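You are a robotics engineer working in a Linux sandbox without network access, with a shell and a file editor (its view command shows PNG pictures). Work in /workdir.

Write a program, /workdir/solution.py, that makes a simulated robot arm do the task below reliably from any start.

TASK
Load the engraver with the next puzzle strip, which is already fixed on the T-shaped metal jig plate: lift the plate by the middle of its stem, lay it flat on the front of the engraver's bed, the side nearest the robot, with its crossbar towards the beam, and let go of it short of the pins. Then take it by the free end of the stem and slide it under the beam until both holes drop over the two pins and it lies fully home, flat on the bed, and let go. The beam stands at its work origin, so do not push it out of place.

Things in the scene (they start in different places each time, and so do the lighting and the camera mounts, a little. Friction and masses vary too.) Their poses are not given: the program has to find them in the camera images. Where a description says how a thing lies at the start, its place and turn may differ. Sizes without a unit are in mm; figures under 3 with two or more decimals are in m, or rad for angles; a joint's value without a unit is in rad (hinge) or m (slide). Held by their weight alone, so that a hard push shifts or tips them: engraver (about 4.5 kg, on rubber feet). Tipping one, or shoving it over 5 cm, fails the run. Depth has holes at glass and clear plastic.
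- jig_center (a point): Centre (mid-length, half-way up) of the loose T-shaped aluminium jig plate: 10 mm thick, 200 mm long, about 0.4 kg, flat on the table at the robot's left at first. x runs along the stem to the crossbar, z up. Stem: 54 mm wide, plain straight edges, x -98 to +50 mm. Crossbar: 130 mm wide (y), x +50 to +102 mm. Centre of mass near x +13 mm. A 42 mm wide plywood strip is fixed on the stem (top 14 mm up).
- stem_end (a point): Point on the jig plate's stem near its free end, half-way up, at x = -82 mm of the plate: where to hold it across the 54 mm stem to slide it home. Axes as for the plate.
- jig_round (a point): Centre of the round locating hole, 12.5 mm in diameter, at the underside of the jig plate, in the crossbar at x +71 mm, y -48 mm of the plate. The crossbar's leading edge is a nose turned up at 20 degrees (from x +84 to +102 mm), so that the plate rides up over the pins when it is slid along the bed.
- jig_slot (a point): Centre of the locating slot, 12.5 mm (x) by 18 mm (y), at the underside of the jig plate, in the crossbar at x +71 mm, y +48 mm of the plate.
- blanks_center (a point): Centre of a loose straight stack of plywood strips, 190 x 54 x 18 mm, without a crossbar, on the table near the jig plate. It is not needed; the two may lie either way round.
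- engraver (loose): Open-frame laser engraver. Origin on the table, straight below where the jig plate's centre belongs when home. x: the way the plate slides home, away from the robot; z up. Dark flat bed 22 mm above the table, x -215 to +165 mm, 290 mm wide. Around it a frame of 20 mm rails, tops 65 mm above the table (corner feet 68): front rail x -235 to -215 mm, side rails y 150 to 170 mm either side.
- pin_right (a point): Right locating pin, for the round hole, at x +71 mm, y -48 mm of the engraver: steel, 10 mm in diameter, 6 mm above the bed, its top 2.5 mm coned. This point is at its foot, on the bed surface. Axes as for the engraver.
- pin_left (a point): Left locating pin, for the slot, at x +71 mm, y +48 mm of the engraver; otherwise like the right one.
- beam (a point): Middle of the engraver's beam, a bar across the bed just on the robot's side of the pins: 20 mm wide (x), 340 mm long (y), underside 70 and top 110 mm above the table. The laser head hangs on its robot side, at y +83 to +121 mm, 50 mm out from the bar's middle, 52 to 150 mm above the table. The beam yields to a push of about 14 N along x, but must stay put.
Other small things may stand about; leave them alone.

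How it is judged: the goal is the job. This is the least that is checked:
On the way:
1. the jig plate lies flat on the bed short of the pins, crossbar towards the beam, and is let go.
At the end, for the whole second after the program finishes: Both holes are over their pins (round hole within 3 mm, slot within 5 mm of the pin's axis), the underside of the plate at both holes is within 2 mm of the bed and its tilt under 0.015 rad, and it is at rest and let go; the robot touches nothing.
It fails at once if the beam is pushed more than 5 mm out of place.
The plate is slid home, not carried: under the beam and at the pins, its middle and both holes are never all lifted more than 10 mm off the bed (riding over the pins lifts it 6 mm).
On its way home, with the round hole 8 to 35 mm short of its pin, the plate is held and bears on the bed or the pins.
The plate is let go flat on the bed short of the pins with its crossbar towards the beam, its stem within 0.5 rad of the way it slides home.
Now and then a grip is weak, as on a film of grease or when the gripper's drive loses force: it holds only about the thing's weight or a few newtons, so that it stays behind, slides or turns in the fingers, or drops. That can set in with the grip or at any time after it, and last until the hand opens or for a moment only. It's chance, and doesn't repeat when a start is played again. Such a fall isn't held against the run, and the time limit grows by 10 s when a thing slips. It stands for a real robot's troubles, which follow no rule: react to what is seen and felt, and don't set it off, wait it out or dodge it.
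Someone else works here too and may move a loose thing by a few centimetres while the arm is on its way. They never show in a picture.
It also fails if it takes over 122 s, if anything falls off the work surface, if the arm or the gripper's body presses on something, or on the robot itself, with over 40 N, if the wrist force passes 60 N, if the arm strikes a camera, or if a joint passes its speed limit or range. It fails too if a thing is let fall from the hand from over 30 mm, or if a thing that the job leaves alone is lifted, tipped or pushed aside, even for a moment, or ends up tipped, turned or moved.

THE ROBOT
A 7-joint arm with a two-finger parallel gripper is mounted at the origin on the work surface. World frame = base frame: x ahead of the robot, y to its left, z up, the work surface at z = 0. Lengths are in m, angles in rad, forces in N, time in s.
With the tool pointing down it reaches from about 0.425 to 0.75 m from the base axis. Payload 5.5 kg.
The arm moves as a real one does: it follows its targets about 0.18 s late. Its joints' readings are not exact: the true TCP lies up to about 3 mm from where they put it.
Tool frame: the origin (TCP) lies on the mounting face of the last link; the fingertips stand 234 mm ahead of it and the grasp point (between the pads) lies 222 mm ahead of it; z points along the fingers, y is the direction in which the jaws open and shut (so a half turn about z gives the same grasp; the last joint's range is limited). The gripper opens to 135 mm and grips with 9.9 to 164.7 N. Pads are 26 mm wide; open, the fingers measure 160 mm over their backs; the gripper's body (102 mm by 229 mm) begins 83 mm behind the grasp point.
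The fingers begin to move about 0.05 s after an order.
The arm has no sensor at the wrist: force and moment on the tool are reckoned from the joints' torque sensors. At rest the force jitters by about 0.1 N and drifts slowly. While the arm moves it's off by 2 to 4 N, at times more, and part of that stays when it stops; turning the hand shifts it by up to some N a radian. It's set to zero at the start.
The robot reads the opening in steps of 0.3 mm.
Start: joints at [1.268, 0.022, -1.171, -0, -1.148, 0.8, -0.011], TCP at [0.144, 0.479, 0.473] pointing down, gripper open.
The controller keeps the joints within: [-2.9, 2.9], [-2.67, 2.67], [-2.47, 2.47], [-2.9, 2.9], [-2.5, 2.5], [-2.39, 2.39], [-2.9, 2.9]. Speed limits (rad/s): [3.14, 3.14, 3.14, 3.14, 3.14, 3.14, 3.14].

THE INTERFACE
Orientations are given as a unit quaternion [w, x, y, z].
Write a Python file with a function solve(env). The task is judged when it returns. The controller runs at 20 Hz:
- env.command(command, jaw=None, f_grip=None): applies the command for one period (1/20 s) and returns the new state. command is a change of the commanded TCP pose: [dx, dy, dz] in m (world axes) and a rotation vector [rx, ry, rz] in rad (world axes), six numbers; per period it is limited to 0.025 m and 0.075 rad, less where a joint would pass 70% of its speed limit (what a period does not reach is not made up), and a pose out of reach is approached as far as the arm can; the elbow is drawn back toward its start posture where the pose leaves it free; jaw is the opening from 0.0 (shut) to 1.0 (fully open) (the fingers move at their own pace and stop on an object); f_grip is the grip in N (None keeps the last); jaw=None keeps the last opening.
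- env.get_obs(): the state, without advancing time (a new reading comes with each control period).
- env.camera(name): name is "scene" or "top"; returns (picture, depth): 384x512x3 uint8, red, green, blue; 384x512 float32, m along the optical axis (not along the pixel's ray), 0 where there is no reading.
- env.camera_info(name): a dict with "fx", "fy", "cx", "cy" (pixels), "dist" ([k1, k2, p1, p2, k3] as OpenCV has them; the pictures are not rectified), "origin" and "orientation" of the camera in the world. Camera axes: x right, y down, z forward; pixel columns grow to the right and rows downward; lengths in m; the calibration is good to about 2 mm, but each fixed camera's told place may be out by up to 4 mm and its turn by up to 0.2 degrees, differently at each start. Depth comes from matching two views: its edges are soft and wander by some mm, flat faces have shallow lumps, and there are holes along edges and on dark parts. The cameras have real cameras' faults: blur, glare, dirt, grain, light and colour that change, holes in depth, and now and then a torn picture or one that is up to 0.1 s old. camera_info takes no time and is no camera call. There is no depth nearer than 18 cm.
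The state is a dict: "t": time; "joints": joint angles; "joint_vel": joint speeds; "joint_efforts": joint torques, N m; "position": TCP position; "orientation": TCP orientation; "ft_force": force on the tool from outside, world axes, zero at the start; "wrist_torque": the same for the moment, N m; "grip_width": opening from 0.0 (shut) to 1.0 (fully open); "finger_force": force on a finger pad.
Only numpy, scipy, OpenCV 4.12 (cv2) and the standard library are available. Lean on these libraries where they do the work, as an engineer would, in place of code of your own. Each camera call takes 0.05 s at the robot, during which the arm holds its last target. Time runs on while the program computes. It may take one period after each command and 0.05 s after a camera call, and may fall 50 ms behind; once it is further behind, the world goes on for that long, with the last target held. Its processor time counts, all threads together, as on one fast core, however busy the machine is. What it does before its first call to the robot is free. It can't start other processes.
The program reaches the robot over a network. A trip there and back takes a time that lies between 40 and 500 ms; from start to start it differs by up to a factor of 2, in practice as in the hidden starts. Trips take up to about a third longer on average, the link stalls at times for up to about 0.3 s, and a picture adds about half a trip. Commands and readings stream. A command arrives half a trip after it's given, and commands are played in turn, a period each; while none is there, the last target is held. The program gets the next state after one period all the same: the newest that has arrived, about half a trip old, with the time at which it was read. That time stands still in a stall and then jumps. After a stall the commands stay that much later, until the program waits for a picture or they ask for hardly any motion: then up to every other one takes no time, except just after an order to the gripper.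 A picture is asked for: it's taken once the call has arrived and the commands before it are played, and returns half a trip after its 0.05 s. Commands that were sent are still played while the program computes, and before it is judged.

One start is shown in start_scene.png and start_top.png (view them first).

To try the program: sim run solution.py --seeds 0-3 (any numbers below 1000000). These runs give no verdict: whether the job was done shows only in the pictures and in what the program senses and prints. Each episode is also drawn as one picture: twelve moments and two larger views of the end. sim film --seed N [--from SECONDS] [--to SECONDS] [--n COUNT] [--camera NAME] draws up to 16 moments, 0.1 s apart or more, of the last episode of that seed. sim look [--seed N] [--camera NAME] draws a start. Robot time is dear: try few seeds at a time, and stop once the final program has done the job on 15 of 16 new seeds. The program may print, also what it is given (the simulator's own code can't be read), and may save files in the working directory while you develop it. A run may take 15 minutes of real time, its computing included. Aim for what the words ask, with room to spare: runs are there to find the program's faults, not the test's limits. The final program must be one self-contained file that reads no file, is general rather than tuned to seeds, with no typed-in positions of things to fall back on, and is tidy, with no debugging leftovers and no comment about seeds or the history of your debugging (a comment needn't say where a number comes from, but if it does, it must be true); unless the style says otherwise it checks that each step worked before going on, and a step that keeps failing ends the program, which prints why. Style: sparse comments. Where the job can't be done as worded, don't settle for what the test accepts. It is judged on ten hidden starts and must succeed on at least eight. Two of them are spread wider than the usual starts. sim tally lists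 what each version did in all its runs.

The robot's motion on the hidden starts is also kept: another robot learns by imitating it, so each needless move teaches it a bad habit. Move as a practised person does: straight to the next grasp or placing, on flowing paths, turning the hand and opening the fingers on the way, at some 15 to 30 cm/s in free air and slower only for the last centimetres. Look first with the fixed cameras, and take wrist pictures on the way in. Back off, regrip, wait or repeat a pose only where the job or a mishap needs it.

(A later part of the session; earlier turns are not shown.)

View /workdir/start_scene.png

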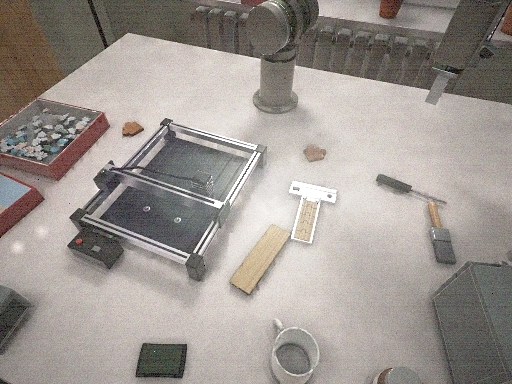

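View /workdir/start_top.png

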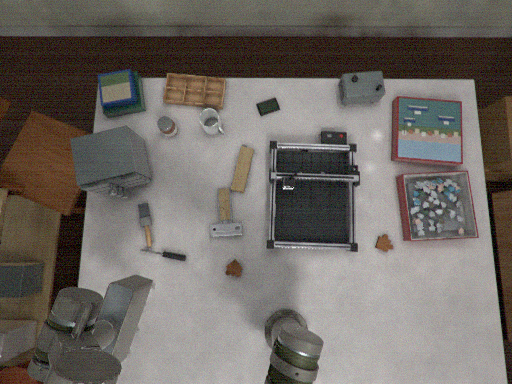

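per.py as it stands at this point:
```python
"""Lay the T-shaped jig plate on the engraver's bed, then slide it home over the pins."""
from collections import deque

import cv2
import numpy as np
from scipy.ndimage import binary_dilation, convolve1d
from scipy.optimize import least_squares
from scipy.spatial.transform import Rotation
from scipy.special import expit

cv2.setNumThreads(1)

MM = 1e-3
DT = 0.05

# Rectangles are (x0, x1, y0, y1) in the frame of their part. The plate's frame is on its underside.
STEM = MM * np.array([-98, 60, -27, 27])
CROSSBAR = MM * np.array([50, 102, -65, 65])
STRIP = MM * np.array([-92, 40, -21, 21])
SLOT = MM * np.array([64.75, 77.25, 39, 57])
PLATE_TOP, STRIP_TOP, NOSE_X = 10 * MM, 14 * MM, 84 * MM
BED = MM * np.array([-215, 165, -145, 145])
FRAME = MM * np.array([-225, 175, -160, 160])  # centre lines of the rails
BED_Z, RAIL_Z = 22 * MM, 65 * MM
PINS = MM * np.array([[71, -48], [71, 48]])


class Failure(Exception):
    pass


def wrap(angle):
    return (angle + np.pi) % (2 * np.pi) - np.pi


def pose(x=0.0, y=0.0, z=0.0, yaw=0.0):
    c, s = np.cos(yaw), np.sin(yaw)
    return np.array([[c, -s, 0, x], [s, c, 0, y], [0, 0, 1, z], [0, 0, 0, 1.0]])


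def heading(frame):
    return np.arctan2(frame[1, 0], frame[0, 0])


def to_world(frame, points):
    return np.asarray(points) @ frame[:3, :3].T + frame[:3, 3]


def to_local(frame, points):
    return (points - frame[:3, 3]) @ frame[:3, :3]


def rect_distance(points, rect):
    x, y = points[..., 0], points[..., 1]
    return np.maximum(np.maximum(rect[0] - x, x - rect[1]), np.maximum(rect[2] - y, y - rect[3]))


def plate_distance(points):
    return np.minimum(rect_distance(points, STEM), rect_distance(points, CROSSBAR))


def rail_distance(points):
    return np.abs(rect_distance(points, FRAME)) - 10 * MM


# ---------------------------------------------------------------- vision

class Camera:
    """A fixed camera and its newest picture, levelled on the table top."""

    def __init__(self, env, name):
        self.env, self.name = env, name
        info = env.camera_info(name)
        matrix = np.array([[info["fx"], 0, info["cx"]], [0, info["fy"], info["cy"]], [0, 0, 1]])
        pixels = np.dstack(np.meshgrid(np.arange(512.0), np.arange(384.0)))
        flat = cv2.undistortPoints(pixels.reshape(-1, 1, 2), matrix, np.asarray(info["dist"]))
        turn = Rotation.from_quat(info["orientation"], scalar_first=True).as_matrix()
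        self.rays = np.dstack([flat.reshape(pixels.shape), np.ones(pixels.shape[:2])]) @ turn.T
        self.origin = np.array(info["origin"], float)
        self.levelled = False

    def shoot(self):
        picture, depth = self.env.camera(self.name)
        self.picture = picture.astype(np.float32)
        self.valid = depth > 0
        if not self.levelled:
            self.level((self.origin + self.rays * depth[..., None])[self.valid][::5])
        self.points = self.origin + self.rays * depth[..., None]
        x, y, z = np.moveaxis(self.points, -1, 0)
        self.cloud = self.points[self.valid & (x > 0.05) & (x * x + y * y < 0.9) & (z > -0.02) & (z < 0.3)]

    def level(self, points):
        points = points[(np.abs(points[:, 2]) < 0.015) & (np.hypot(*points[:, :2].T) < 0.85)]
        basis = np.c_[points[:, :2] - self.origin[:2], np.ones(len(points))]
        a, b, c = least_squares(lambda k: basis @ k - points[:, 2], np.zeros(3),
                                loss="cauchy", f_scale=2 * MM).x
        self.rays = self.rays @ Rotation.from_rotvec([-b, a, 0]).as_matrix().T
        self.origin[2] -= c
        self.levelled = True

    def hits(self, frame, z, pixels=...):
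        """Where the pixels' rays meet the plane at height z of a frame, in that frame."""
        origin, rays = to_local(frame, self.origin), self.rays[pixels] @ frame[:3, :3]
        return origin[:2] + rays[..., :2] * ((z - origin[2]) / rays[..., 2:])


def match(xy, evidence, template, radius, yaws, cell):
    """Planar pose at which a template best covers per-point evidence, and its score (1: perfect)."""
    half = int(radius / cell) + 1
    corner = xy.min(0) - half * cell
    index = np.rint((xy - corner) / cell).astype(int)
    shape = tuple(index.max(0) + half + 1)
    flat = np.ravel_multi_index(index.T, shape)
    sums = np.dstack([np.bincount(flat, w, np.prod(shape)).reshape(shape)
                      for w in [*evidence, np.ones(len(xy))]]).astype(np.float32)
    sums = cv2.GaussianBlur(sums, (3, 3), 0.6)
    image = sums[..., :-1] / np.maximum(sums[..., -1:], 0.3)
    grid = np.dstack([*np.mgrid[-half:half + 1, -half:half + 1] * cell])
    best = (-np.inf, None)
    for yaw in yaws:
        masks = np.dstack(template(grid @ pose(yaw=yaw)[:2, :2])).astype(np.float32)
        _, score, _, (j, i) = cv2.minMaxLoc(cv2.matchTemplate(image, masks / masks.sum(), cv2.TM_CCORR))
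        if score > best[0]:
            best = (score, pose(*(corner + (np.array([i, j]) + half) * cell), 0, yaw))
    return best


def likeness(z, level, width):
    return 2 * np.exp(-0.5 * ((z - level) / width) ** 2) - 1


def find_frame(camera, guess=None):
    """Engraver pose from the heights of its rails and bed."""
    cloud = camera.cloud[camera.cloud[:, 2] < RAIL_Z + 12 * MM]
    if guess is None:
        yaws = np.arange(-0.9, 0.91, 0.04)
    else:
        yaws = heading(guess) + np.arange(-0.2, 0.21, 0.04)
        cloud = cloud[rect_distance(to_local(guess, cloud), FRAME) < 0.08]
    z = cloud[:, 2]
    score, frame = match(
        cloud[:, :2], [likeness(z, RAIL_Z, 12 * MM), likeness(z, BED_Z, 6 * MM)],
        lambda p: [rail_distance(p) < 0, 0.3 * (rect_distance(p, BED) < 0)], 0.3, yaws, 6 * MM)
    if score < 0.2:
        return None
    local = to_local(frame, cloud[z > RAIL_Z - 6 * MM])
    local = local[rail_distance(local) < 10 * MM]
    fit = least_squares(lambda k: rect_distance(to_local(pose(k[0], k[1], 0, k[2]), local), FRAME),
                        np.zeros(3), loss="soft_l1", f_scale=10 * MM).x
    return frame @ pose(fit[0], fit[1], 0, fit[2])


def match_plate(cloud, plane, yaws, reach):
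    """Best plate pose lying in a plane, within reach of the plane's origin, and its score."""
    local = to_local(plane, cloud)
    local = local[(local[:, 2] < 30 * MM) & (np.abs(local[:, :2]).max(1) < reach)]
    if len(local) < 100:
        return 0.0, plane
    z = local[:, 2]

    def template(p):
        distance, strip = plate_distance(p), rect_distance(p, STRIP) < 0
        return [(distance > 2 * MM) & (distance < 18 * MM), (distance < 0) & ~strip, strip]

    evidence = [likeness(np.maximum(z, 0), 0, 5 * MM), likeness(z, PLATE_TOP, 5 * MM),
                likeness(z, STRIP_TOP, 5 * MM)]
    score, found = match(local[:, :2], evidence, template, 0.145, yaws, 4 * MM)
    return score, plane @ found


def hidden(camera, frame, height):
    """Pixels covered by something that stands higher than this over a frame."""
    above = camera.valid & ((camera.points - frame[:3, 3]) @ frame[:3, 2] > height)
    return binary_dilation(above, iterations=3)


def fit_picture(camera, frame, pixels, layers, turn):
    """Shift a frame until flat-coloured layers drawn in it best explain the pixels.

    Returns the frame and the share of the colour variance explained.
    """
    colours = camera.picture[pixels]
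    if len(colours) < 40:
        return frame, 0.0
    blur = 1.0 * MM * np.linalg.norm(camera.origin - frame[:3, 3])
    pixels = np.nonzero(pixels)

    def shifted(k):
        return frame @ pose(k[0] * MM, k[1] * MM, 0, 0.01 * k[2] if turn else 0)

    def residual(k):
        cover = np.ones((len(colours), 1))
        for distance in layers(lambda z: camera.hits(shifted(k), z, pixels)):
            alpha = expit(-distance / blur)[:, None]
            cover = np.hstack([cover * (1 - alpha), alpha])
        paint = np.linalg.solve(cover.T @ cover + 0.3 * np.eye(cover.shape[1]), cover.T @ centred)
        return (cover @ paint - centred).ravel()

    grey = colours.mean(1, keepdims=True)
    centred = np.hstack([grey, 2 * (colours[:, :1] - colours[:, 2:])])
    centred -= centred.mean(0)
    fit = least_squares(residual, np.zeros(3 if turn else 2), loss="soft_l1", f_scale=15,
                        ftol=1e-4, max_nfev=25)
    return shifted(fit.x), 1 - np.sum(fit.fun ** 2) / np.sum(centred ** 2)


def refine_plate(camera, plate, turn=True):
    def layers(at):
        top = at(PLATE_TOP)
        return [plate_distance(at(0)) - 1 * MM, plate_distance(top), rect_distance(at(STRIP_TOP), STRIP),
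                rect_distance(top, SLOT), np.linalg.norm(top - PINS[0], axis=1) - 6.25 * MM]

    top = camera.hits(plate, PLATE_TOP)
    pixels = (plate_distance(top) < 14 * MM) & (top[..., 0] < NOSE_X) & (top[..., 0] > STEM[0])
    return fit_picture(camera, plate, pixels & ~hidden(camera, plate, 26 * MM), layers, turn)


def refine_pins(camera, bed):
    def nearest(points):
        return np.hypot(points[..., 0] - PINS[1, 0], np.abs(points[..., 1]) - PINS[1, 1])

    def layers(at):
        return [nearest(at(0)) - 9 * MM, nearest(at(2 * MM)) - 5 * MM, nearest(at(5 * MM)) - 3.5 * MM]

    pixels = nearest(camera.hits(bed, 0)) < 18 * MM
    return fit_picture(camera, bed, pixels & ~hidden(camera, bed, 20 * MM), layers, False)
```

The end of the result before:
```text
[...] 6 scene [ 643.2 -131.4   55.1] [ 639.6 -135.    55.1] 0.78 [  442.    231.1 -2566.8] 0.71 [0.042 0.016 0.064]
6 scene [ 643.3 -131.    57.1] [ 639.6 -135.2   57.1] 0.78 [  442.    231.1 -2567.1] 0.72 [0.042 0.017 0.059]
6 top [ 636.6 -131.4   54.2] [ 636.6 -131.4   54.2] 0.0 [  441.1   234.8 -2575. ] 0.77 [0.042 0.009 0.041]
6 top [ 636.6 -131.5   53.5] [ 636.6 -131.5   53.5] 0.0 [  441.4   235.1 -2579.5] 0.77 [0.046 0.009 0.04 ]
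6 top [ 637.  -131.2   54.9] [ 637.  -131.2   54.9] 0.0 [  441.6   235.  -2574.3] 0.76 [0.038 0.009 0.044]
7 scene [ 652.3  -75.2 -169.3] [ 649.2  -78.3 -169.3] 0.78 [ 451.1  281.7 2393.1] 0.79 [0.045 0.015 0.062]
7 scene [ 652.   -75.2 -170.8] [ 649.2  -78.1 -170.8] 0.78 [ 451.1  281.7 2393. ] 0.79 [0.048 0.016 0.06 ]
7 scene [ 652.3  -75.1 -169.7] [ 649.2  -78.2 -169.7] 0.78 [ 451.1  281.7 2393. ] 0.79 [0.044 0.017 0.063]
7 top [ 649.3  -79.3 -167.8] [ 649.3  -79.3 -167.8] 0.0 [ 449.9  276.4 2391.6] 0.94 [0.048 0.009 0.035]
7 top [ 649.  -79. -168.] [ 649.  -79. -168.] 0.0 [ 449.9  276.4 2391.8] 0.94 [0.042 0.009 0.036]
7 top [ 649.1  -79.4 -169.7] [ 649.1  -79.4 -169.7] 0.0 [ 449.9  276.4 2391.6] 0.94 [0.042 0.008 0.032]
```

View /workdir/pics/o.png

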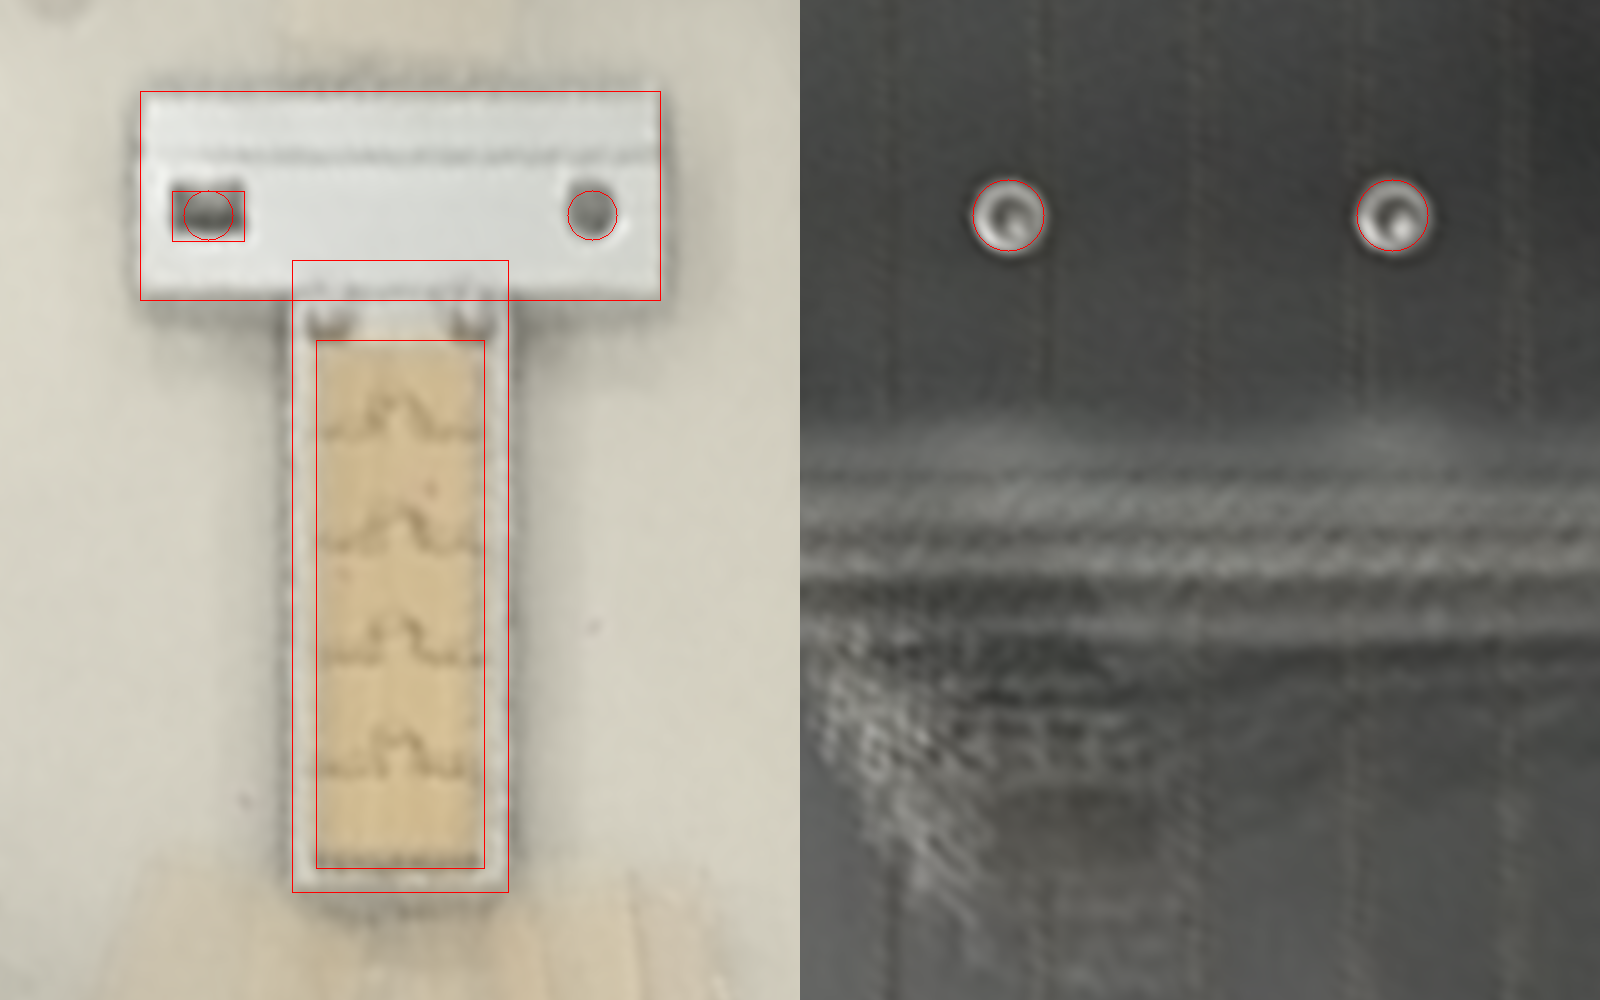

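```bash
cd /workdir; sed -i 's/\[-92, 40, -21, 21\]/[-91, 40, -21, 21]/; s/nearest(at(0)) - 9 \* MM/nearest(at(0)) - 9.5 * MM/' per.py
cat > ctl.py <<'E'


# ---------------------------------------------------------------- motion
# A hand state is (x, y, z, yaw, tilt x, tilt y) of the point between the fingertips.
# Its frame has z up the hand and y across the jaws.

def hand_frame(state):
    frame = pose(*state[:4])
    frame[:3, :3] = Rotation.from_rotvec([state[4], state[5], 0]).as_matrix() @ frame[:3, :3]
    return frame


def hand_state(frame, near_yaw):
    axis = np.cross([0, 0, 1], frame[:3, 2])
    tilt = axis / np.sinc(np.arctan2(np.linalg.norm(axis), frame[2, 2]) / np.pi)
    yaw = heading(Rotation.from_rotvec(-tilt).as_matrix() @ frame[:3, :3])
    return np.r_[frame[:3, 3], near_yaw + wrap(yaw - near_yaw), tilt[:2]]


def wrist_angle(state):
    return np.arctan2(state[1], state[0]) - state[3]


def raised(state, height):
    return state + [0, 0, height, 0, 0, 0]


class Arm:
    def __init__(self, env):
        self.env = env
        self.obs = env.get_obs()
        self.target = self.measured()

    def measured(self):
        tool = pose(*self.obs["position"])
        tool[:3, :3] = Rotation.from_quat(self.obs["orientation"], scalar_first=True).as_matrix()
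        joints = self.obs["joints"]
        return hand_state(tool @ pose(z=FINGER_LENGTH) @ np.diag([-1, 1, -1, 1]), joints[0] - joints[6])

    @property
    def width(self):
        return self.obs["grip_width"] * FULL_OPENING

    @property
    def force(self):
        return np.array(self.obs["ft_force"])

    def holding(self):
        return abs(self.width - STEM_WIDTH) < 4 * MM

    def sync(self):
        """At rest: take the measured pose as the base for further moves."""
        self.obs = self.env.get_obs()
        self.target = self.measured()

    def step(self, state, opening=None, grip=None):
        old, new = (hand_frame(s) @ pose(z=FINGER_LENGTH) for s in (self.target, state))
        turn = Rotation.from_matrix(new[:3, :3] @ old[:3, :3].T).as_rotvec()
        jaw = None if opening is None else opening / FULL_OPENING
        self.obs = self.env.command(np.r_[new[:3, 3] - old[:3, 3], turn], jaw, grip)
        self.target = state

    def wait(self, seconds, until=lambda: False):
        for _ in range(round(seconds / DT)):
            if until():
                return True
            self.step(self.target)
        return until()

    def move(self, *legs, opening=None, check=None, blend=0.4):
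        """Follow (state, speed) legs in one stroke, with rounded corners and soft ends."""
        states = np.array([self.target] + [state for state, _ in legs])
        steps = np.diff(states, axis=0)
        durations = np.max([np.linalg.norm(steps[:, :3], axis=1) / [speed for _, speed in legs],
                            np.linalg.norm(steps[:, 3:] * [1, 2, 2], axis=1) / TURN_RATE,
                            np.abs(np.diff(wrist_angle(states.T))) / WRIST_RATE], axis=0)
        times = np.r_[0, np.cumsum(durations + 1e-6)]
        ticks = np.linspace(0, times[-1], int(np.ceil(times[-1] / DT)) + 1)
        path = np.column_stack([np.interp(ticks, times, column) for column in states.T])
        half = round(blend / DT / 2)
        window = np.hanning(2 * half + 3)[1:-1]
        path = convolve1d(np.pad(path, ((half, half), (0, 0)), "edge"), window / window.sum(), 0, mode="nearest")
        for state in path[1:]:
            self.step(state, opening)
            opening = None
            if check:
                check()

    def close(self, grip):
        self.step(self.target, 0.0, grip)
        widths = {}

        def stopped():
            widths[self.obs["t"]] = self.width
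            recent = list(widths.values())[-3:]
            return self.width < STEM_WIDTH / 2 or (
                len(recent) == 3 and np.ptp(recent) < 0.7 * MM and self.obs["finger_force"] > 1)

        self.wait(2.5, stopped)
        if not self.holding():
            raise Mishap(f"the fingers closed to {self.width / MM:.0f} mm, not on the stem")

    def release(self):
        self.step(self.target, NARROW_OPENING)
        self.wait(0.2)


# ---------------------------------------------------------------- the job

class Job:
    def __init__(self, env):
        self.scene, self.top = Camera(env, "scene"), Camera(env, "top")
        self.arm = Arm(env)

    def look(self):
        self.arm.wait(0.3)
        self.scene.shoot()
        self.arm.sync()

    def run(self):
        arm=self.arm; C=self.scene
        C.shoot()
        F=find_frame(C); bed,q=refine_pins(C,F@pose(z=BED_Z))
        sc,P=match_plate(C.cloud,pose(),np.arange(0,6.28,.1),.9)
        P,r=refine_plate(C,P)
        g=hand_state(P@pose(z=2.5*MM),np.pi)
        arm.move((raised(g,.06),.27),opening=.095)
        self.look(); P,r=refine_plate(C,P)
        g=hand_state(P@pose(z=2.5*MM),np.pi)
        arm.move((raised(g,.015),.15),(g,.05))
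        arm.wait(.8); f0=arm.force
        for k in range(12):
            say('touch',arm.target[2]*1000,arm.measured()[2]*1000,arm.force-f0)
            if arm.force[2]-f0[2]>15: break
            arm.step(raised(arm.target,-.0005)); arm.wait(.9)
        arm.move((g,.05))
        say('close'); arm.close(60); say('closed',arm.width)
        e=hand_state(bed@pose(-.125,0,.07),0); s=raised(g,.09)
        c=(s+e)/2; c[0]=.33
        arm.move((s,.2),*[((1-t)**2*s+2*t*(1-t)*c+t*t*e,.25) for t in np.linspace(0,1,12)[1:]])
        self.look()
        def rep(n,x):
            H=hand_frame(arm.target); G=H@pose(x,0,-2.5*MM)
            G=pose(G[0,3],G[1,3],G[2,3] if G[2,3]>.04 else BED_Z,heading(G))
            for turn in (True,False):
                Q,r=refine_plate(C,G,turn);Q,r=refine_plate(C,Q,turn)
                say(n,turn,'in hand',ff(np.linalg.inv(G)@Q@pose(.071)),'on bed',ff(np.linalg.inv(bed)@Q@pose(.071)),r)
            return Q
        Q=rep('hover',0)
        e=hand_state(bed@pose(-.096,0,2.5*MM),0)
        arm.move((raised(e,.05),.15),(raised(e,.015),.15),(e,.04)); arm.wait(.8); say('down',arm.force)
        arm.release()
        e=hand_state(bed@pose(-.096-.082,0,2.5*MM),0)
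        arm.move((raised((e+arm.target)/2,.006),.15),(e,.15)); arm.close(15)
        self.look(); Q=rep('regrip',.082)
        arm.move((hand_state(bed@pose(-.036-.082,0,2.5*MM),0),.1))
        self.look(); Q=rep('mid',.082)
        H=bed@np.linalg.inv(Q)@hand_frame(arm.target)
        arm.move((hand_state(H,0),.035))
        self.look(); rep('home',.082)
        arm.release(); self.look(); rep('free',.082)
        arm.move((raised(arm.target,.08),.2)); self.look()


def solve(env):
    Job(env).run()

FINGER_LENGTH=.234; FULL_OPENING=.135; STEM_WIDTH=.054; TURN_RATE=1.35; WRIST_RATE=1.7; NARROW_OPENING=.08
class Mishap(Exception): pass
E
cat > wrap.py <<'E'


import pickle as _pk
np.set_printoptions(suppress=True, precision=2, linewidth=160)
_W=None
def ff(T): return np.r_[T[:3,3]*1000,heading(T)*1000].round(1)
def say(*a): print('%.2f'%_W.e.get_obs()['t'],*[round(float(x),3) if isinstance(x,(float,np.floating)) else x for x in a])
class _Wrap:
    def __init__(s,e): s.e=e; s.log=[]; s.pics=[]; s.info={}
    def get_obs(s): return s.e.get_obs()
    def camera_info(s,n): s.info[n]=s.e.camera_info(n); return s.info[n]
    def camera(s,n):
        r=s.e.camera(n); s.pics.append((n,r,s.e.get_obs(),len(s.log))); return r
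    def command(s,c,jaw=None,f_grip=None):
        o=s.e.command(c,jaw,f_grip); s.log.append((c,jaw,f_grip,o)); return o
_solve=solve
def solve(env):
    global _W
    _W=_Wrap(env)
    try: _solve(_W)
    finally:
        k='%.5f'%_W.info['scene']['origin'][0]; print('key',k)
        _pk.dump((_W.info,_W.pics,_W.log),open('/workdir/data/r%s.pkl'%k,'wb'))
E
cat per.py ctl.py wrap.py > dev.py; sim run dev.py --seeds 0-2
```

```text
seed 0: stopped at 11.48 s: the program stopped with an error, or used up its computing time (11.48 s, 1.17 s of it while the program computed)
  peaks (forces smoothed over 0.04 s; joint_speed as a share of its limit): {'wrist_N': 19.43, 'joint_speed': 0.53}
  printed:
    Traceback (most recent call last):
      File "/workdir/dev.py", line 415, in solve
        try: _solve(_W)
             ~~~~~~^^^^
      File "/workdir/dev.py", line 392, in solve
        Job(env).run()
        ~~~~~~~~~~~~^^
      File "/workdir/dev.py", line 363, in run
        say('close'); arm.close(60); say('closed',arm.width)
                      ~~~~~~~~~^^^^
      File "/workdir/dev.py", line 327, in close
        raise Mishap(f"the fingers closed to {self.width / MM:.0f} mm, not on the stem")
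    program.Mishap: the fingers closed to 95 mm, not on the stem
    6.83 touch 2.5 2.558 [0. 0. 0.]
    7.75 touch 2.0 1.861 [ 0.91  0.75 -0.01]
    8.73 touch 1.5 1.68 [-1.25 -0.2   9.52]
    9.67 touch 1.0 1.691 [-1.44 -0.45  8.56]
    10.63 touch 0.5 1.649 [-3.48 -0.5  19.07]
    11.07 close
    key 1.00149
seed 1: stopped at 9.28 s: the program stopped with an error, or used up its computing time (9.28 s, 1.32 s of it while the program computed)
  peaks (forces smoothed over 0.04 s; joint_speed as a share of its limit): {'wrist_N': 20.62, 'joint_speed': 0.48}
  printed:
    Traceback (most recent call last):
      File "/workdir/dev.py", line 415, in solve
        try: _solve(_W)
             ~~~~~~^^^^
      File "/workdir/dev.py", line 392, in solve
        Job(env).run()
        ~~~~~~~~~~~~^^
      File "/workdir/dev.py", line 363, in run
        say('close'); arm.close(60); say('closed',arm.width)
                      ~~~~~~~~~^^^^
      File "/workdir/dev.py", line 327, in close
        raise Mishap(f"the fingers closed to {self.width / MM:.0f} mm, not on the stem")
    program.Mishap: the fingers closed to 95 mm, not on the stem
    6.53 touch 2.5 2.092 [0. 0. 0.]
    7.47 touch 2.0 1.627 [-1.01 -0.63  6.44]
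    8.43 touch 1.5 1.589 [-3.52 -2.2  17.51]
    8.88 close
    key 1.00383
seed 2: stopped at 9.21 s: the program stopped with an error, or used up its computing time (9.21 s, 1.32 s of it while the program computed)
  peaks (forces smoothed over 0.04 s; joint_speed as a share of its limit): {'wrist_N': 20.05, 'joint_speed': 0.5}; upsets: ['jig was moved 19 mm at 3.5 s']
  printed:
    Traceback (most recent call last):
      File "/workdir/dev.py", line 415, in solve
        try: _solve(_W)
             ~~~~~~^^^^
      File "/workdir/dev.py", line 392, in solve
        Job(env).run()
        ~~~~~~~~~~~~^^
      File "/workdir/dev.py", line 363, in run
        say('close'); arm.close(60); say('closed',arm.width)
                      ~~~~~~~~~^^^^
      File "/workdir/dev.py", line 327, in close
        raise Mishap(f"the fingers closed to {self.width / MM:.0f} mm, not on the stem")
    program.Mishap: the fingers closed to 95 mm, not on the stem
    6.52 touch 2.5 2.291 [0. 0. 0.]
    7.50 touch 2.0 2.043 [-1.68 -0.79 10.69]
    8.45 touch 1.5 2.015 [-2.28 -0.69 17.66]
    8.91 close
    key 1.02084
seed 0 drawn, picture: /workdir/pics/film_12_0.png
seed 1 drawn, picture: /workdir/pics/film_12_1.png
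seed 2 drawn, picture: /workdir/pics/film_12_2.png
3 run
```

```bash
cd /workdir; sed -i 's/2\.5\*MM/4*MM/g; s/and self.obs\["finger_force"\] > 1)/and self.holding())/; s/arm.wait(.8); f0=arm.force/arm.wait(1.2); f0=arm.force/' ctl.py
cat per.py ctl.py wrap.py > dev.py; sim run dev.py --seeds 3-5;  sim run dev.py --seeds 7
```

```text
seed 3: ran (35.07 s, 1.4 s of it while the program computed)
  peaks (forces smoothed over 0.04 s; joint_speed as a share of its limit): {'wrist_N': 38.73, 'joint_speed': 0.45}; upsets: ['jig was moved 25 mm at 2.8 s']
  printed:
    6.72 touch 4.0 3.839 [0. 0. 0.]
    7.68 touch 3.5 3.453 [-0.39 -0.54 -0.23]
    8.60 touch 3.0 3.011 [-0.3  -0.98 -0.97]
    9.57 touch 2.5 2.291 [-0.84 -0.61 -1.13]
    10.50 touch 2.0 1.867 [-3.33  1.72  3.21]
    11.45 touch 1.5 1.813 [-3.83  2.03 14.84]
    12.43 touch 1.0 1.798 [-3.84  1.86 14.8 ]
    13.38 touch 0.5 1.76 [-3.84  2.05 14.68]
    14.32 touch 0.0 1.747 [-4.37  2.39 26.85]
    14.83 close
    15.78 closed 0.053
    19.97 hover True in hand [77.1  2.3  0.   7.9] on bed [-47.8   2.2  65.9   8.1] 0.742
    20.02 hover False in hand [77.   2.1  0.  -0. ] on bed [-47.9   2.   65.9   0.2] 0.737
    22.04 down [ 0.64 -1.22 -2.96]
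    25.33 regrip True in hand [80.6  3.4  0.   0.9] on bed [-14.6   3.5   0.    0.6] 0.836
    25.40 regrip False in hand [80.6  3.4  0.  -0. ] on bed [-14.6   3.4   0.   -0.3] 0.836
    27.56 mid True in hand [79.9  3.3  0.  -1.6] on bed [40.3  1.1  0.  -3.8] 0.87
    27.62 mid False in hand [79.9  3.4  0.  -0. ] on bed [40.3  1.2  0.  -2.2] 0.869
    29.96 home True in hand [79.9  3.   0.   3.5] on bed [72.4  0.8  0.   3. ] 0.86
    30.06 home False in hand [80.   2.9  0.   0. ] on bed [72.4  0.6  0.  -0.5] 0.859
    31.48 free True in hand [78.8  1.2  0.  -5.2] on bed [72.4  0.7  0.  -2.6] 0.864
    31.54 free False in hand [78.8  1.5  0.  -0. ] on bed [72.3  1.   0.   2.6] 0.858
    key 1.02002
seed 4: ran (32.37 s, 1.69 s of it while the program computed)
  peaks (forces smoothed over 0.04 s; joint_speed as a share of its limit): {'wrist_N': 22.01, 'joint_speed': 0.52}
  printed:
    6.97 touch 4.0 3.388 [0. 0. 0.]
    7.92 touch 3.5 2.872 [ 0.31  0.69 -0.8 ]
    8.88 touch 3.0 2.428 [ 0.56  0.67 -1.12]
    9.80 touch 2.5 1.913 [ 1.08  1.06 -0.77]
    10.78 touch 2.0 2.0 [ 0.1   2.15 -0.89]
    11.72 touch 1.5 1.464 [-0.25  3.37 13.76]
    12.66 touch 1.0 1.443 [-2.58  2.19 15.08]
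    13.16 close
    14.02 closed 0.053
    18.08 hover True in hand [67.3 -4.   0.  -3.8] on bed [-57.8  -3.6  65.8  -3. ] 0.736
    18.08 hover False in hand [67.3 -3.8  0.  -0. ] on bed [-57.8  -3.4  65.8   0.8] 0.737
    20.16 down [ 0.63  4.12 -3.06]
    23.18 regrip True in hand [70.2 -1.4  0.  -3.3] on bed [-25.5  -1.8   0.   -4.3] 0.807
    23.23 regrip False in hand [70.1 -1.1  0.   0. ] on bed [-25.6  -1.5   0.   -1. ] 0.806
    25.22 mid True in hand [70.9 -1.3  0.  -4.1] on bed [34.7 -1.2  0.  -3.8] 0.846
    25.28 mid False in hand [70.9 -0.9  0.  -0. ] on bed [34.7 -0.9  0.   0.2] 0.846
    27.71 home True in hand [71.  -0.9  0.  -1.4] on bed [70.9 -0.5  0.  -1.4] 0.815
    27.77 home False in hand [71.  -0.8  0.  -0. ] on bed [70.9 -0.4  0.  -0. ] 0.815
    28.98 free True in hand [70.7 -0.9  0.  -0.8] on bed [71.  -0.6  0.  -0.9] 0.837
    29.05 free False in hand [70.6 -0.8  0.   0. ] on bed [70.9 -0.5  0.  -0.1] 0.836
    key 1.01690
seed 5: ran (33.34 s, 1.73 s of it while the program computed)
  peaks (forces smoothed over 0.04 s; joint_speed as a share of its limit): {'wrist_N': 35.06, 'joint_speed': 0.48}
  printed:
    6.84 touch 4.0 4.164 [0. 0. 0.]
    7.82 touch 3.5 3.665 [-0.7  -0.05 -0.56]
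    8.75 touch 3.0 3.247 [-0.4   0.14 -0.27]
    9.72 touch 2.5 2.737 [0.22 0.59 0.21]
    10.67 touch 2.0 2.541 [-0.06  0.87 -0.58]
    11.61 touch 1.5 1.699 [ 0.56  0.57 -0.14]
    12.57 touch 1.0 1.559 [0.38 0.97 4.87]
    13.52 touch 0.5 1.524 [-1.84  0.35 13.89]
    14.47 touch 0.0 1.521 [-4.1  -0.22 22.13]
    14.96 close
    15.77 closed 0.053
    19.77 hover True in hand [74.1  1.1  0.  71.6] on bed [-50.7   2.3  66.6  72.6] 0.669
    19.77 hover False in hand [72.4 -3.3  0.  -0. ] on bed [-52.4  -2.1  66.6   1. ] 0.65
    21.82 down [ 1.67 -0.87  8.63]
    24.63 regrip True in hand [74.1  2.2  0.  28.8] on bed [-21.5   0.5   0.   27.6] 0.767
    24.72 regrip False in hand [74.2 -0.4  0.   0. ] on bed [-21.4  -2.1   0.   -1.2] 0.761
    26.60 mid True in hand [72.9  0.2  0.  12.9] on bed [36.7  0.4  0.  13.1] 0.798
    26.65 mid False in hand [72.6 -0.8  0.   0. ] on bed [36.4 -0.6  0.   0.1] 0.788
    28.93 home True in hand [69.   0.3  0.   9.4] on bed [67.3  1.2  0.   9.1] 0.749
    29.01 home False in hand [69.  -0.4  0.  -0. ] on bed [67.3  0.4  0.  -0.3] 0.747
    30.10 free True in hand [68.5 -0.2  0.   4.7] on bed [66.7  0.6  0.   4.4] 0.791
    30.15 free False in hand [68.5 -0.8  0.   0. ] on bed [66.7  0.1  0.  -0.3] 0.791
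    key 1.00698
seed 3 drawn, picture: /workdir/pics/film_15_3.png
seed 4 drawn, picture: /workdir/pics/film_15_4.png
seed 5 drawn, picture: /workdir/pics/film_15_5.png
3 run
seed 7: ran (33.2 s, 1.37 s of it while the program computed)
  peaks (forces smoothed over 0.04 s; joint_speed as a share of its limit): {'wrist_N': 15.73, 'joint_speed': 0.4}
  printed:
    6.85 touch 4.0 3.792 [0. 0. 0.]
    7.77 touch 3.5 3.363 [0.05 0.   0.42]
    8.71 touch 3.0 2.96 [ 0.13 -0.78  0.11]
    9.70 touch 2.5 2.576 [-0.14 -0.31  0.18]
    10.66 touch 2.0 1.632 [-0.89  1.85  2.14]
    11.37 touch 1.5 1.615 [-0.99  1.7   2.3 ]
    12.56 touch 1.0 1.572 [-0.87  1.9  15.02]
    13.05 close
    13.99 closed 0.053
    17.89 hover True in hand [64.8  2.4  0.   7.9] on bed [-60.3   3.5  66.2   9. ] 0.848
    17.99 hover False in hand [64.7  2.1  0.   0. ] on bed [-60.4   3.2  66.2   1.1] 0.844
    20.04 down [-0.7  -1.87 -3.21]
    23.32 regrip True in hand [66.8  4.1  0.   5.4] on bed [-27.9   2.9   0.    4.5] 0.887
    23.38 regrip False in hand [67.   3.7  0.   0. ] on bed [-27.7   2.5   0.   -0.9] 0.888
    25.54 mid True in hand [72.5  3.4  0.   3.7] on bed [35.7  3.5  0.   3.3] 0.863
    25.60 mid False in hand [72.5  3.   0.  -0. ] on bed [35.7  3.1  0.  -0.3] 0.863
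    28.16 home True in hand [66.8  0.8  0.  -6. ] on bed [65.8 -2.2  0.  -5.9] 0.848
    28.24 home False in hand [66.8  1.   0.  -0. ] on bed [65.8 -1.9  0.   0.1] 0.845
    29.64 free True in hand [72.6  3.   0.   0.3] on bed [71.2  0.   0.   0.3] 0.871
    29.71 free False in hand [72.6  3.   0.   0. ] on bed [71.2  0.   0.   0.1] 0.871
    key 0.99436
seed 7 drawn, picture: /workdir/pics/film_16_7.png
1 run
```

```bash
cd /workdir; cat > show.py <<'E'
import sys,pickle,cv2,numpy as np
rows=[]
for k in sys.argv[2:]:
    info,pics,log=pickle.load(open(f'data/r{k}.pkl','rb'))
    rows.append(np.hstack([cv2.resize(pics[i][1][0][120:280,100:260,::-1],None,fx=2.5,fy=2.5,interpolation=cv2.INTER_CUBIC) for i in eval(sys.argv[1])]))
cv2.imwrite('pics/o.png',np.vstack(rows))
E
python3 show.py 2,3,4,5,7 1.02002 1.01690 1.00698 0.99436
cat > tr.py <<'E'
import sys,pickle,numpy as np
np.set_printoptions(suppress=True,precision=2,linewidth=160)
info,pics,log=pickle.load(open(f'data/r{sys.argv[1]}.pkl','rb'))
for c,j,g,o in log[::int(sys.argv[4])]:
    if float(sys.argv[2])<o['t']<float(sys.argv[3]): print('%.2f'%o['t'],(o['position']*1000).round(1),o['ft_force'].round(1),o['wrist_torque'],'%.1f %.1f'%(o['grip_width']*135,o['finger_force']))
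E
python3 tr.py 0.99436 19.5 30 3; python3 tr.py 1.02002 25 32 3
```

View /workdir/pics/o.png

```text
19.51 [555.2 -62.7 271.7] [-0.6 -1.7 -4.4] [-0.16  0.13  0.09] 53.4 60.0
19.69 [555.  -62.7 263.6] [-1.8 -1.6 -3. ] [-0.2   0.33  0.03] 53.4 60.0
19.82 [555.  -62.7 260.9] [-0.8 -1.6 -3.9] [-0.16  0.15  0.07] 53.4 60.0
19.98 [554.9 -62.7 259.9] [-0.9 -1.8 -3.3] [-0.19  0.21  0.07] 53.4 60.0
20.14 [555.  -62.7 259.7] [-0.7 -1.7 -3.1] [-0.19  0.18  0.07] 53.4 60.0
20.28 [555.  -62.7 259.7] [-0.3 -1.7 -3.2] [-0.19  0.14  0.08] 53.4 60.0
20.45 [555.  -62.7 259.6] [-0.5 -1.7 -3.2] [-0.19  0.16  0.07] 53.4 60.0
20.58 [555.  -62.7 259.6] [-0.5 -1.7 -3. ] [-0.19  0.18  0.09] 53.4 60.0
20.73 [555.1 -62.7 259.6] [-0.8 -1.8  0.9] [-0.21  0.17  0.08] 72.1 0.0
20.88 [555.1 -62.7 259.6] [-0.7 -1.6  1. ] [-0.2   0.16  0.08] 79.5 0.0
21.05 [555.  -62.7 259.4] [-0.9 -2.   2. ] [-0.24  0.19  0.09] 80.1 0.0
21.19 [552.  -62.3 257.8] [ 5.2 -3.4  5.9] [-0.66 -0.92  0.32] 80.1 1.9
21.34 [536.3 -60.4 258.9] [ 0.1 -2.3 -1. ] [-0.2  -0.06  0.15] 80.1 0.0
21.48 [519.9 -58.4 260.9] [ 0.9 -1.8 -0.2] [-0.15 -0.13  0.13] 80.1 0.0
21.64 [498.2 -55.7 260.2] [-0.5 -2.  -0.2] [-0.21  0.06  0.11] 80.1 0.0
21.75 [486.3 -53.8 259. ] [ 0.2 -2.1 -0.2] [-0.22 -0.    0.16] 80.1 0.0
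21.92 [476.8 -50.9 258.8] [ 0.9 -2.1 -0. ] [-0.22 -0.1   0.16] 78.6 0.0
22.07 [474.7 -49.5 259.3] [ 1.5 -3.3 -2. ] [-0.39 -0.22  0.1 ] 53.7 15.0
22.23 [474.2 -49.  259.3] [ 0.7 -2.6 -2.7] [-0.28 -0.1   0.1 ] 53.7 15.0
22.40 [474.1 -48.7 259.4] [ 0.9 -2.8 -2.6] [-0.31 -0.06  0.11] 53.7 15.0
23.43 [474.4 -48.7 259.5] [-0.5 -1.8 -3.4] [-0.15  0.16  0.09] 53.7 15.0
23.55 [474.2 -48.7 259.5] [-0.2 -1.9 -4.2] [-0.13 -0.02  0.1 ] 53.7 15.0
23.72 [474.2 -48.7 259.5] [ 0.6 -1.9 -4.1] [-0.12 -0.15  0.12] 53.7 15.0
23.88 [474.1 -48.7 259.5] [ 0.9 -1.9 -4.2] [-0.12 -0.18  0.13] 53.7 15.0
24.03 [474.  -48.7 259.5] [ 0.4 -2.  -4.4] [-0.11 -0.17  0.11] 53.7 15.0
24.13 [474.2 -48.7 259.6] [-0.4 -1.8 -4.3] [-0.08  0.07  0.1 ] 53.7 15.0
24.32 [480.7 -49.5 259.9] [-2.6 -1.1 -2.6] [-0.06  0.46 -0.  ] 53.7 15.0
24.48 [493.7 -50.9 260.1] [-2.3 -3.7 -2.2] [-0.38  0.45  0.15] 53.7 15.0
24.62 [508.3 -52.6 260.1] [-2.8 -1.5 -1.6] [-0.15  0.53  0.02] 53.7 15.0
25.63 [532.6 -57.9 260.1] [-1.6 -1.9 -0.2] [-0.35  0.42  0.06] 53.7 15.0
25.85 [532.6 -57.9 260.1] [-1.6 -2.  -0.1] [-0.36  0.42  0.07] 53.7 15.0
25.99 [532.6 -57.9 260.1] [-1.7 -1.9 -0.2] [-0.35  0.43  0.06] 53.7 15.0
26.14 [532.6 -57.9 260.1] [-1.7 -1.9 -0.2] [-0.34  0.43  0.06] 53.7 15.0
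26.25 [532.6 -57.9 260.1] [-1.6 -2.  -0.2] [-0.35  0.4   0.06] 53.7 15.0
26.45 [533.4 -58.  260.1] [-2.  -1.6 -0.7] [-0.3   0.45  0.03] 53.7 15.0
26.58 [535.8 -58.7 260.2] [-1.2 -1.5 -1.8] [-0.22  0.31  0.07] 53.7 15.0
26.75 [540.5 -60.1 260.2] [-1.5 -1.3 -2.6] [-0.16  0.36  0.03] 53.7 15.0
26.88 [544.1 -61.1 260.1] [-2.  -1.7 -1.3] [-0.24  0.37  0.05] 53.7 15.0
27.02 [549.  -62.3 260.2] [-3.2 -1.5 -1. ] [-0.19  0.49  0.03] 53.7 15.0
27.18 [553.8 -63.6 260.2] [-3.4 -0.8 -0.2] [-0.11  0.55  0.01] 53.7 15.0
27.34 [559.6 -65.1 260.3] [-1.3 -1.  -0.6] [-0.15  0.07  0.03] 53.7 15.0
28.40 [567.1 -67.1 260.2] [ 0.1 -3.2 -1. ] [-0.4  -0.25  0.1 ] 53.7 15.0
28.54 [567.2 -67.1 260.2] [ 0.1 -3.2 -0.9] [-0.4  -0.24  0.09] 53.7 15.0
28.68 [567.2 -67.1 260.2] [ 0.2 -3.2 -1. ] [-0.4  -0.24  0.09] 53.7 15.0
29.76 [566.9 -67.1 260.6] [-1.7 -2.4  1.1] [-0.26  0.25  0.09] 80.1 0.0
29.91 [566.9 -67.1 260.1] [-1.1 -2.5  0.2] [-0.26  0.15  0.1 ] 80.1 0.0
25.47 [367.1 -84.6 259.8] [ 0.6 -1.  -2.5] [-0.05 -0.08  0.02] 53.7 15.0
25.59 [367.1 -84.6 259.9] [ 0.5 -1.  -2.9] [-0.07 -0.11  0.02] 53.7 15.0
25.71 [367.1 -84.6 259.9] [ 0.5 -1.2 -2.7] [-0.08 -0.1   0.03] 53.7 15.0
25.89 [367.  -84.6 259.8] [ 0.5 -1.1 -2.6] [-0.08 -0.11  0.02] 53.7 15.0
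26.06 [367.1 -84.6 259.9] [ 0.5 -1.2 -2.9] [-0.07 -0.08  0.02] 53.7 15.0
26.22 [367.5 -84.7 260. ] [-1.1 -0.6 -1.8] [0.   0.14 0.04] 53.7 15.0
26.34 [371.5 -85.7 259.8] [-4.3  0.2 10.4] [0.09 0.74 0.06] 53.7 15.0
26.52 [385.2 -88.3 259.8] [-2.7 -0.7  6.4] [-0.04  0.46  0.03] 53.7 15.0
26.66 [398.6 -89.9 259.9] [-2.5 -1.1  5.7] [-0.08  0.43  0.05] 53.7 15.0
27.70 [423.3 -92.5 259.9] [-3.4 -2.1  6.8] [-0.18  0.61  0.08] 53.7 15.0
27.87 [423.3 -92.5 259.9] [-3.5 -2.2  6.8] [-0.19  0.6   0.08] 53.7 15.0
28.02 [423.3 -92.5 259.9] [-3.4 -2.2  6.8] [-0.19  0.6   0.09] 53.7 15.0
28.16 [423.3 -92.5 259.9] [-3.5 -2.2  6.8] [-0.19  0.61  0.09] 53.7 15.0
28.29 [423.3 -92.5 259.9] [-3.4 -2.2  6.9] [-0.19  0.6   0.08] 53.7 15.0
28.45 [424.2 -92.7 260. ] [-3.8 -1.   6.8] [-0.02  0.7   0.06] 53.7 15.0
28.62 [426.9 -93.2 260. ] [-3.8 -0.7  7.7] [-0.06  0.7   0.  ] 53.7 15.0
28.77 [431.1 -93.8 260. ] [-4.4 -0.2  7.7] [0.02 0.72 0.01] 53.7 15.0
28.91 [435.8 -94.5 260.1] [-4.  -1.3  7.6] [-0.06  0.71  0.06] 53.7 15.0
29.05 [440.6 -95.2 260.2] [-2.6 -1.2  6.9] [-0.03  0.33  0.08] 53.7 15.0
29.19 [445.6 -96.  260.2] [-3.2 -0.2  5.9] [0.03 0.31 0.05] 53.7 15.0
30.18 [455.4 -96.1 260. ] [-4.3 -5.   7.6] [-1.27  1.18 -0.58] 53.7 15.0
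30.32 [455.4 -96.  260. ] [-4.2 -5.   7.6] [-1.27  1.2  -0.59] 53.7 15.0
30.51 [455.4 -96.1 260. ] [-4.3 -5.   7.5] [-1.27  1.19 -0.58] 53.7 15.0
31.58 [456.6 -95.  260.1] [-0.1 -1.3 -0.2] [-0.06  0.02  0.05] 80.1 0.0
31.75 [456.6 -95.  260.1] [-0.1 -1.4 -0.3] [-0.07  0.02  0.05] 80.1 0.0
31.91 [456.6 -95.  260.1] [-0.3 -1.4 -0.3] [-0.07  0.04  0.05] 80.1 0.0
```

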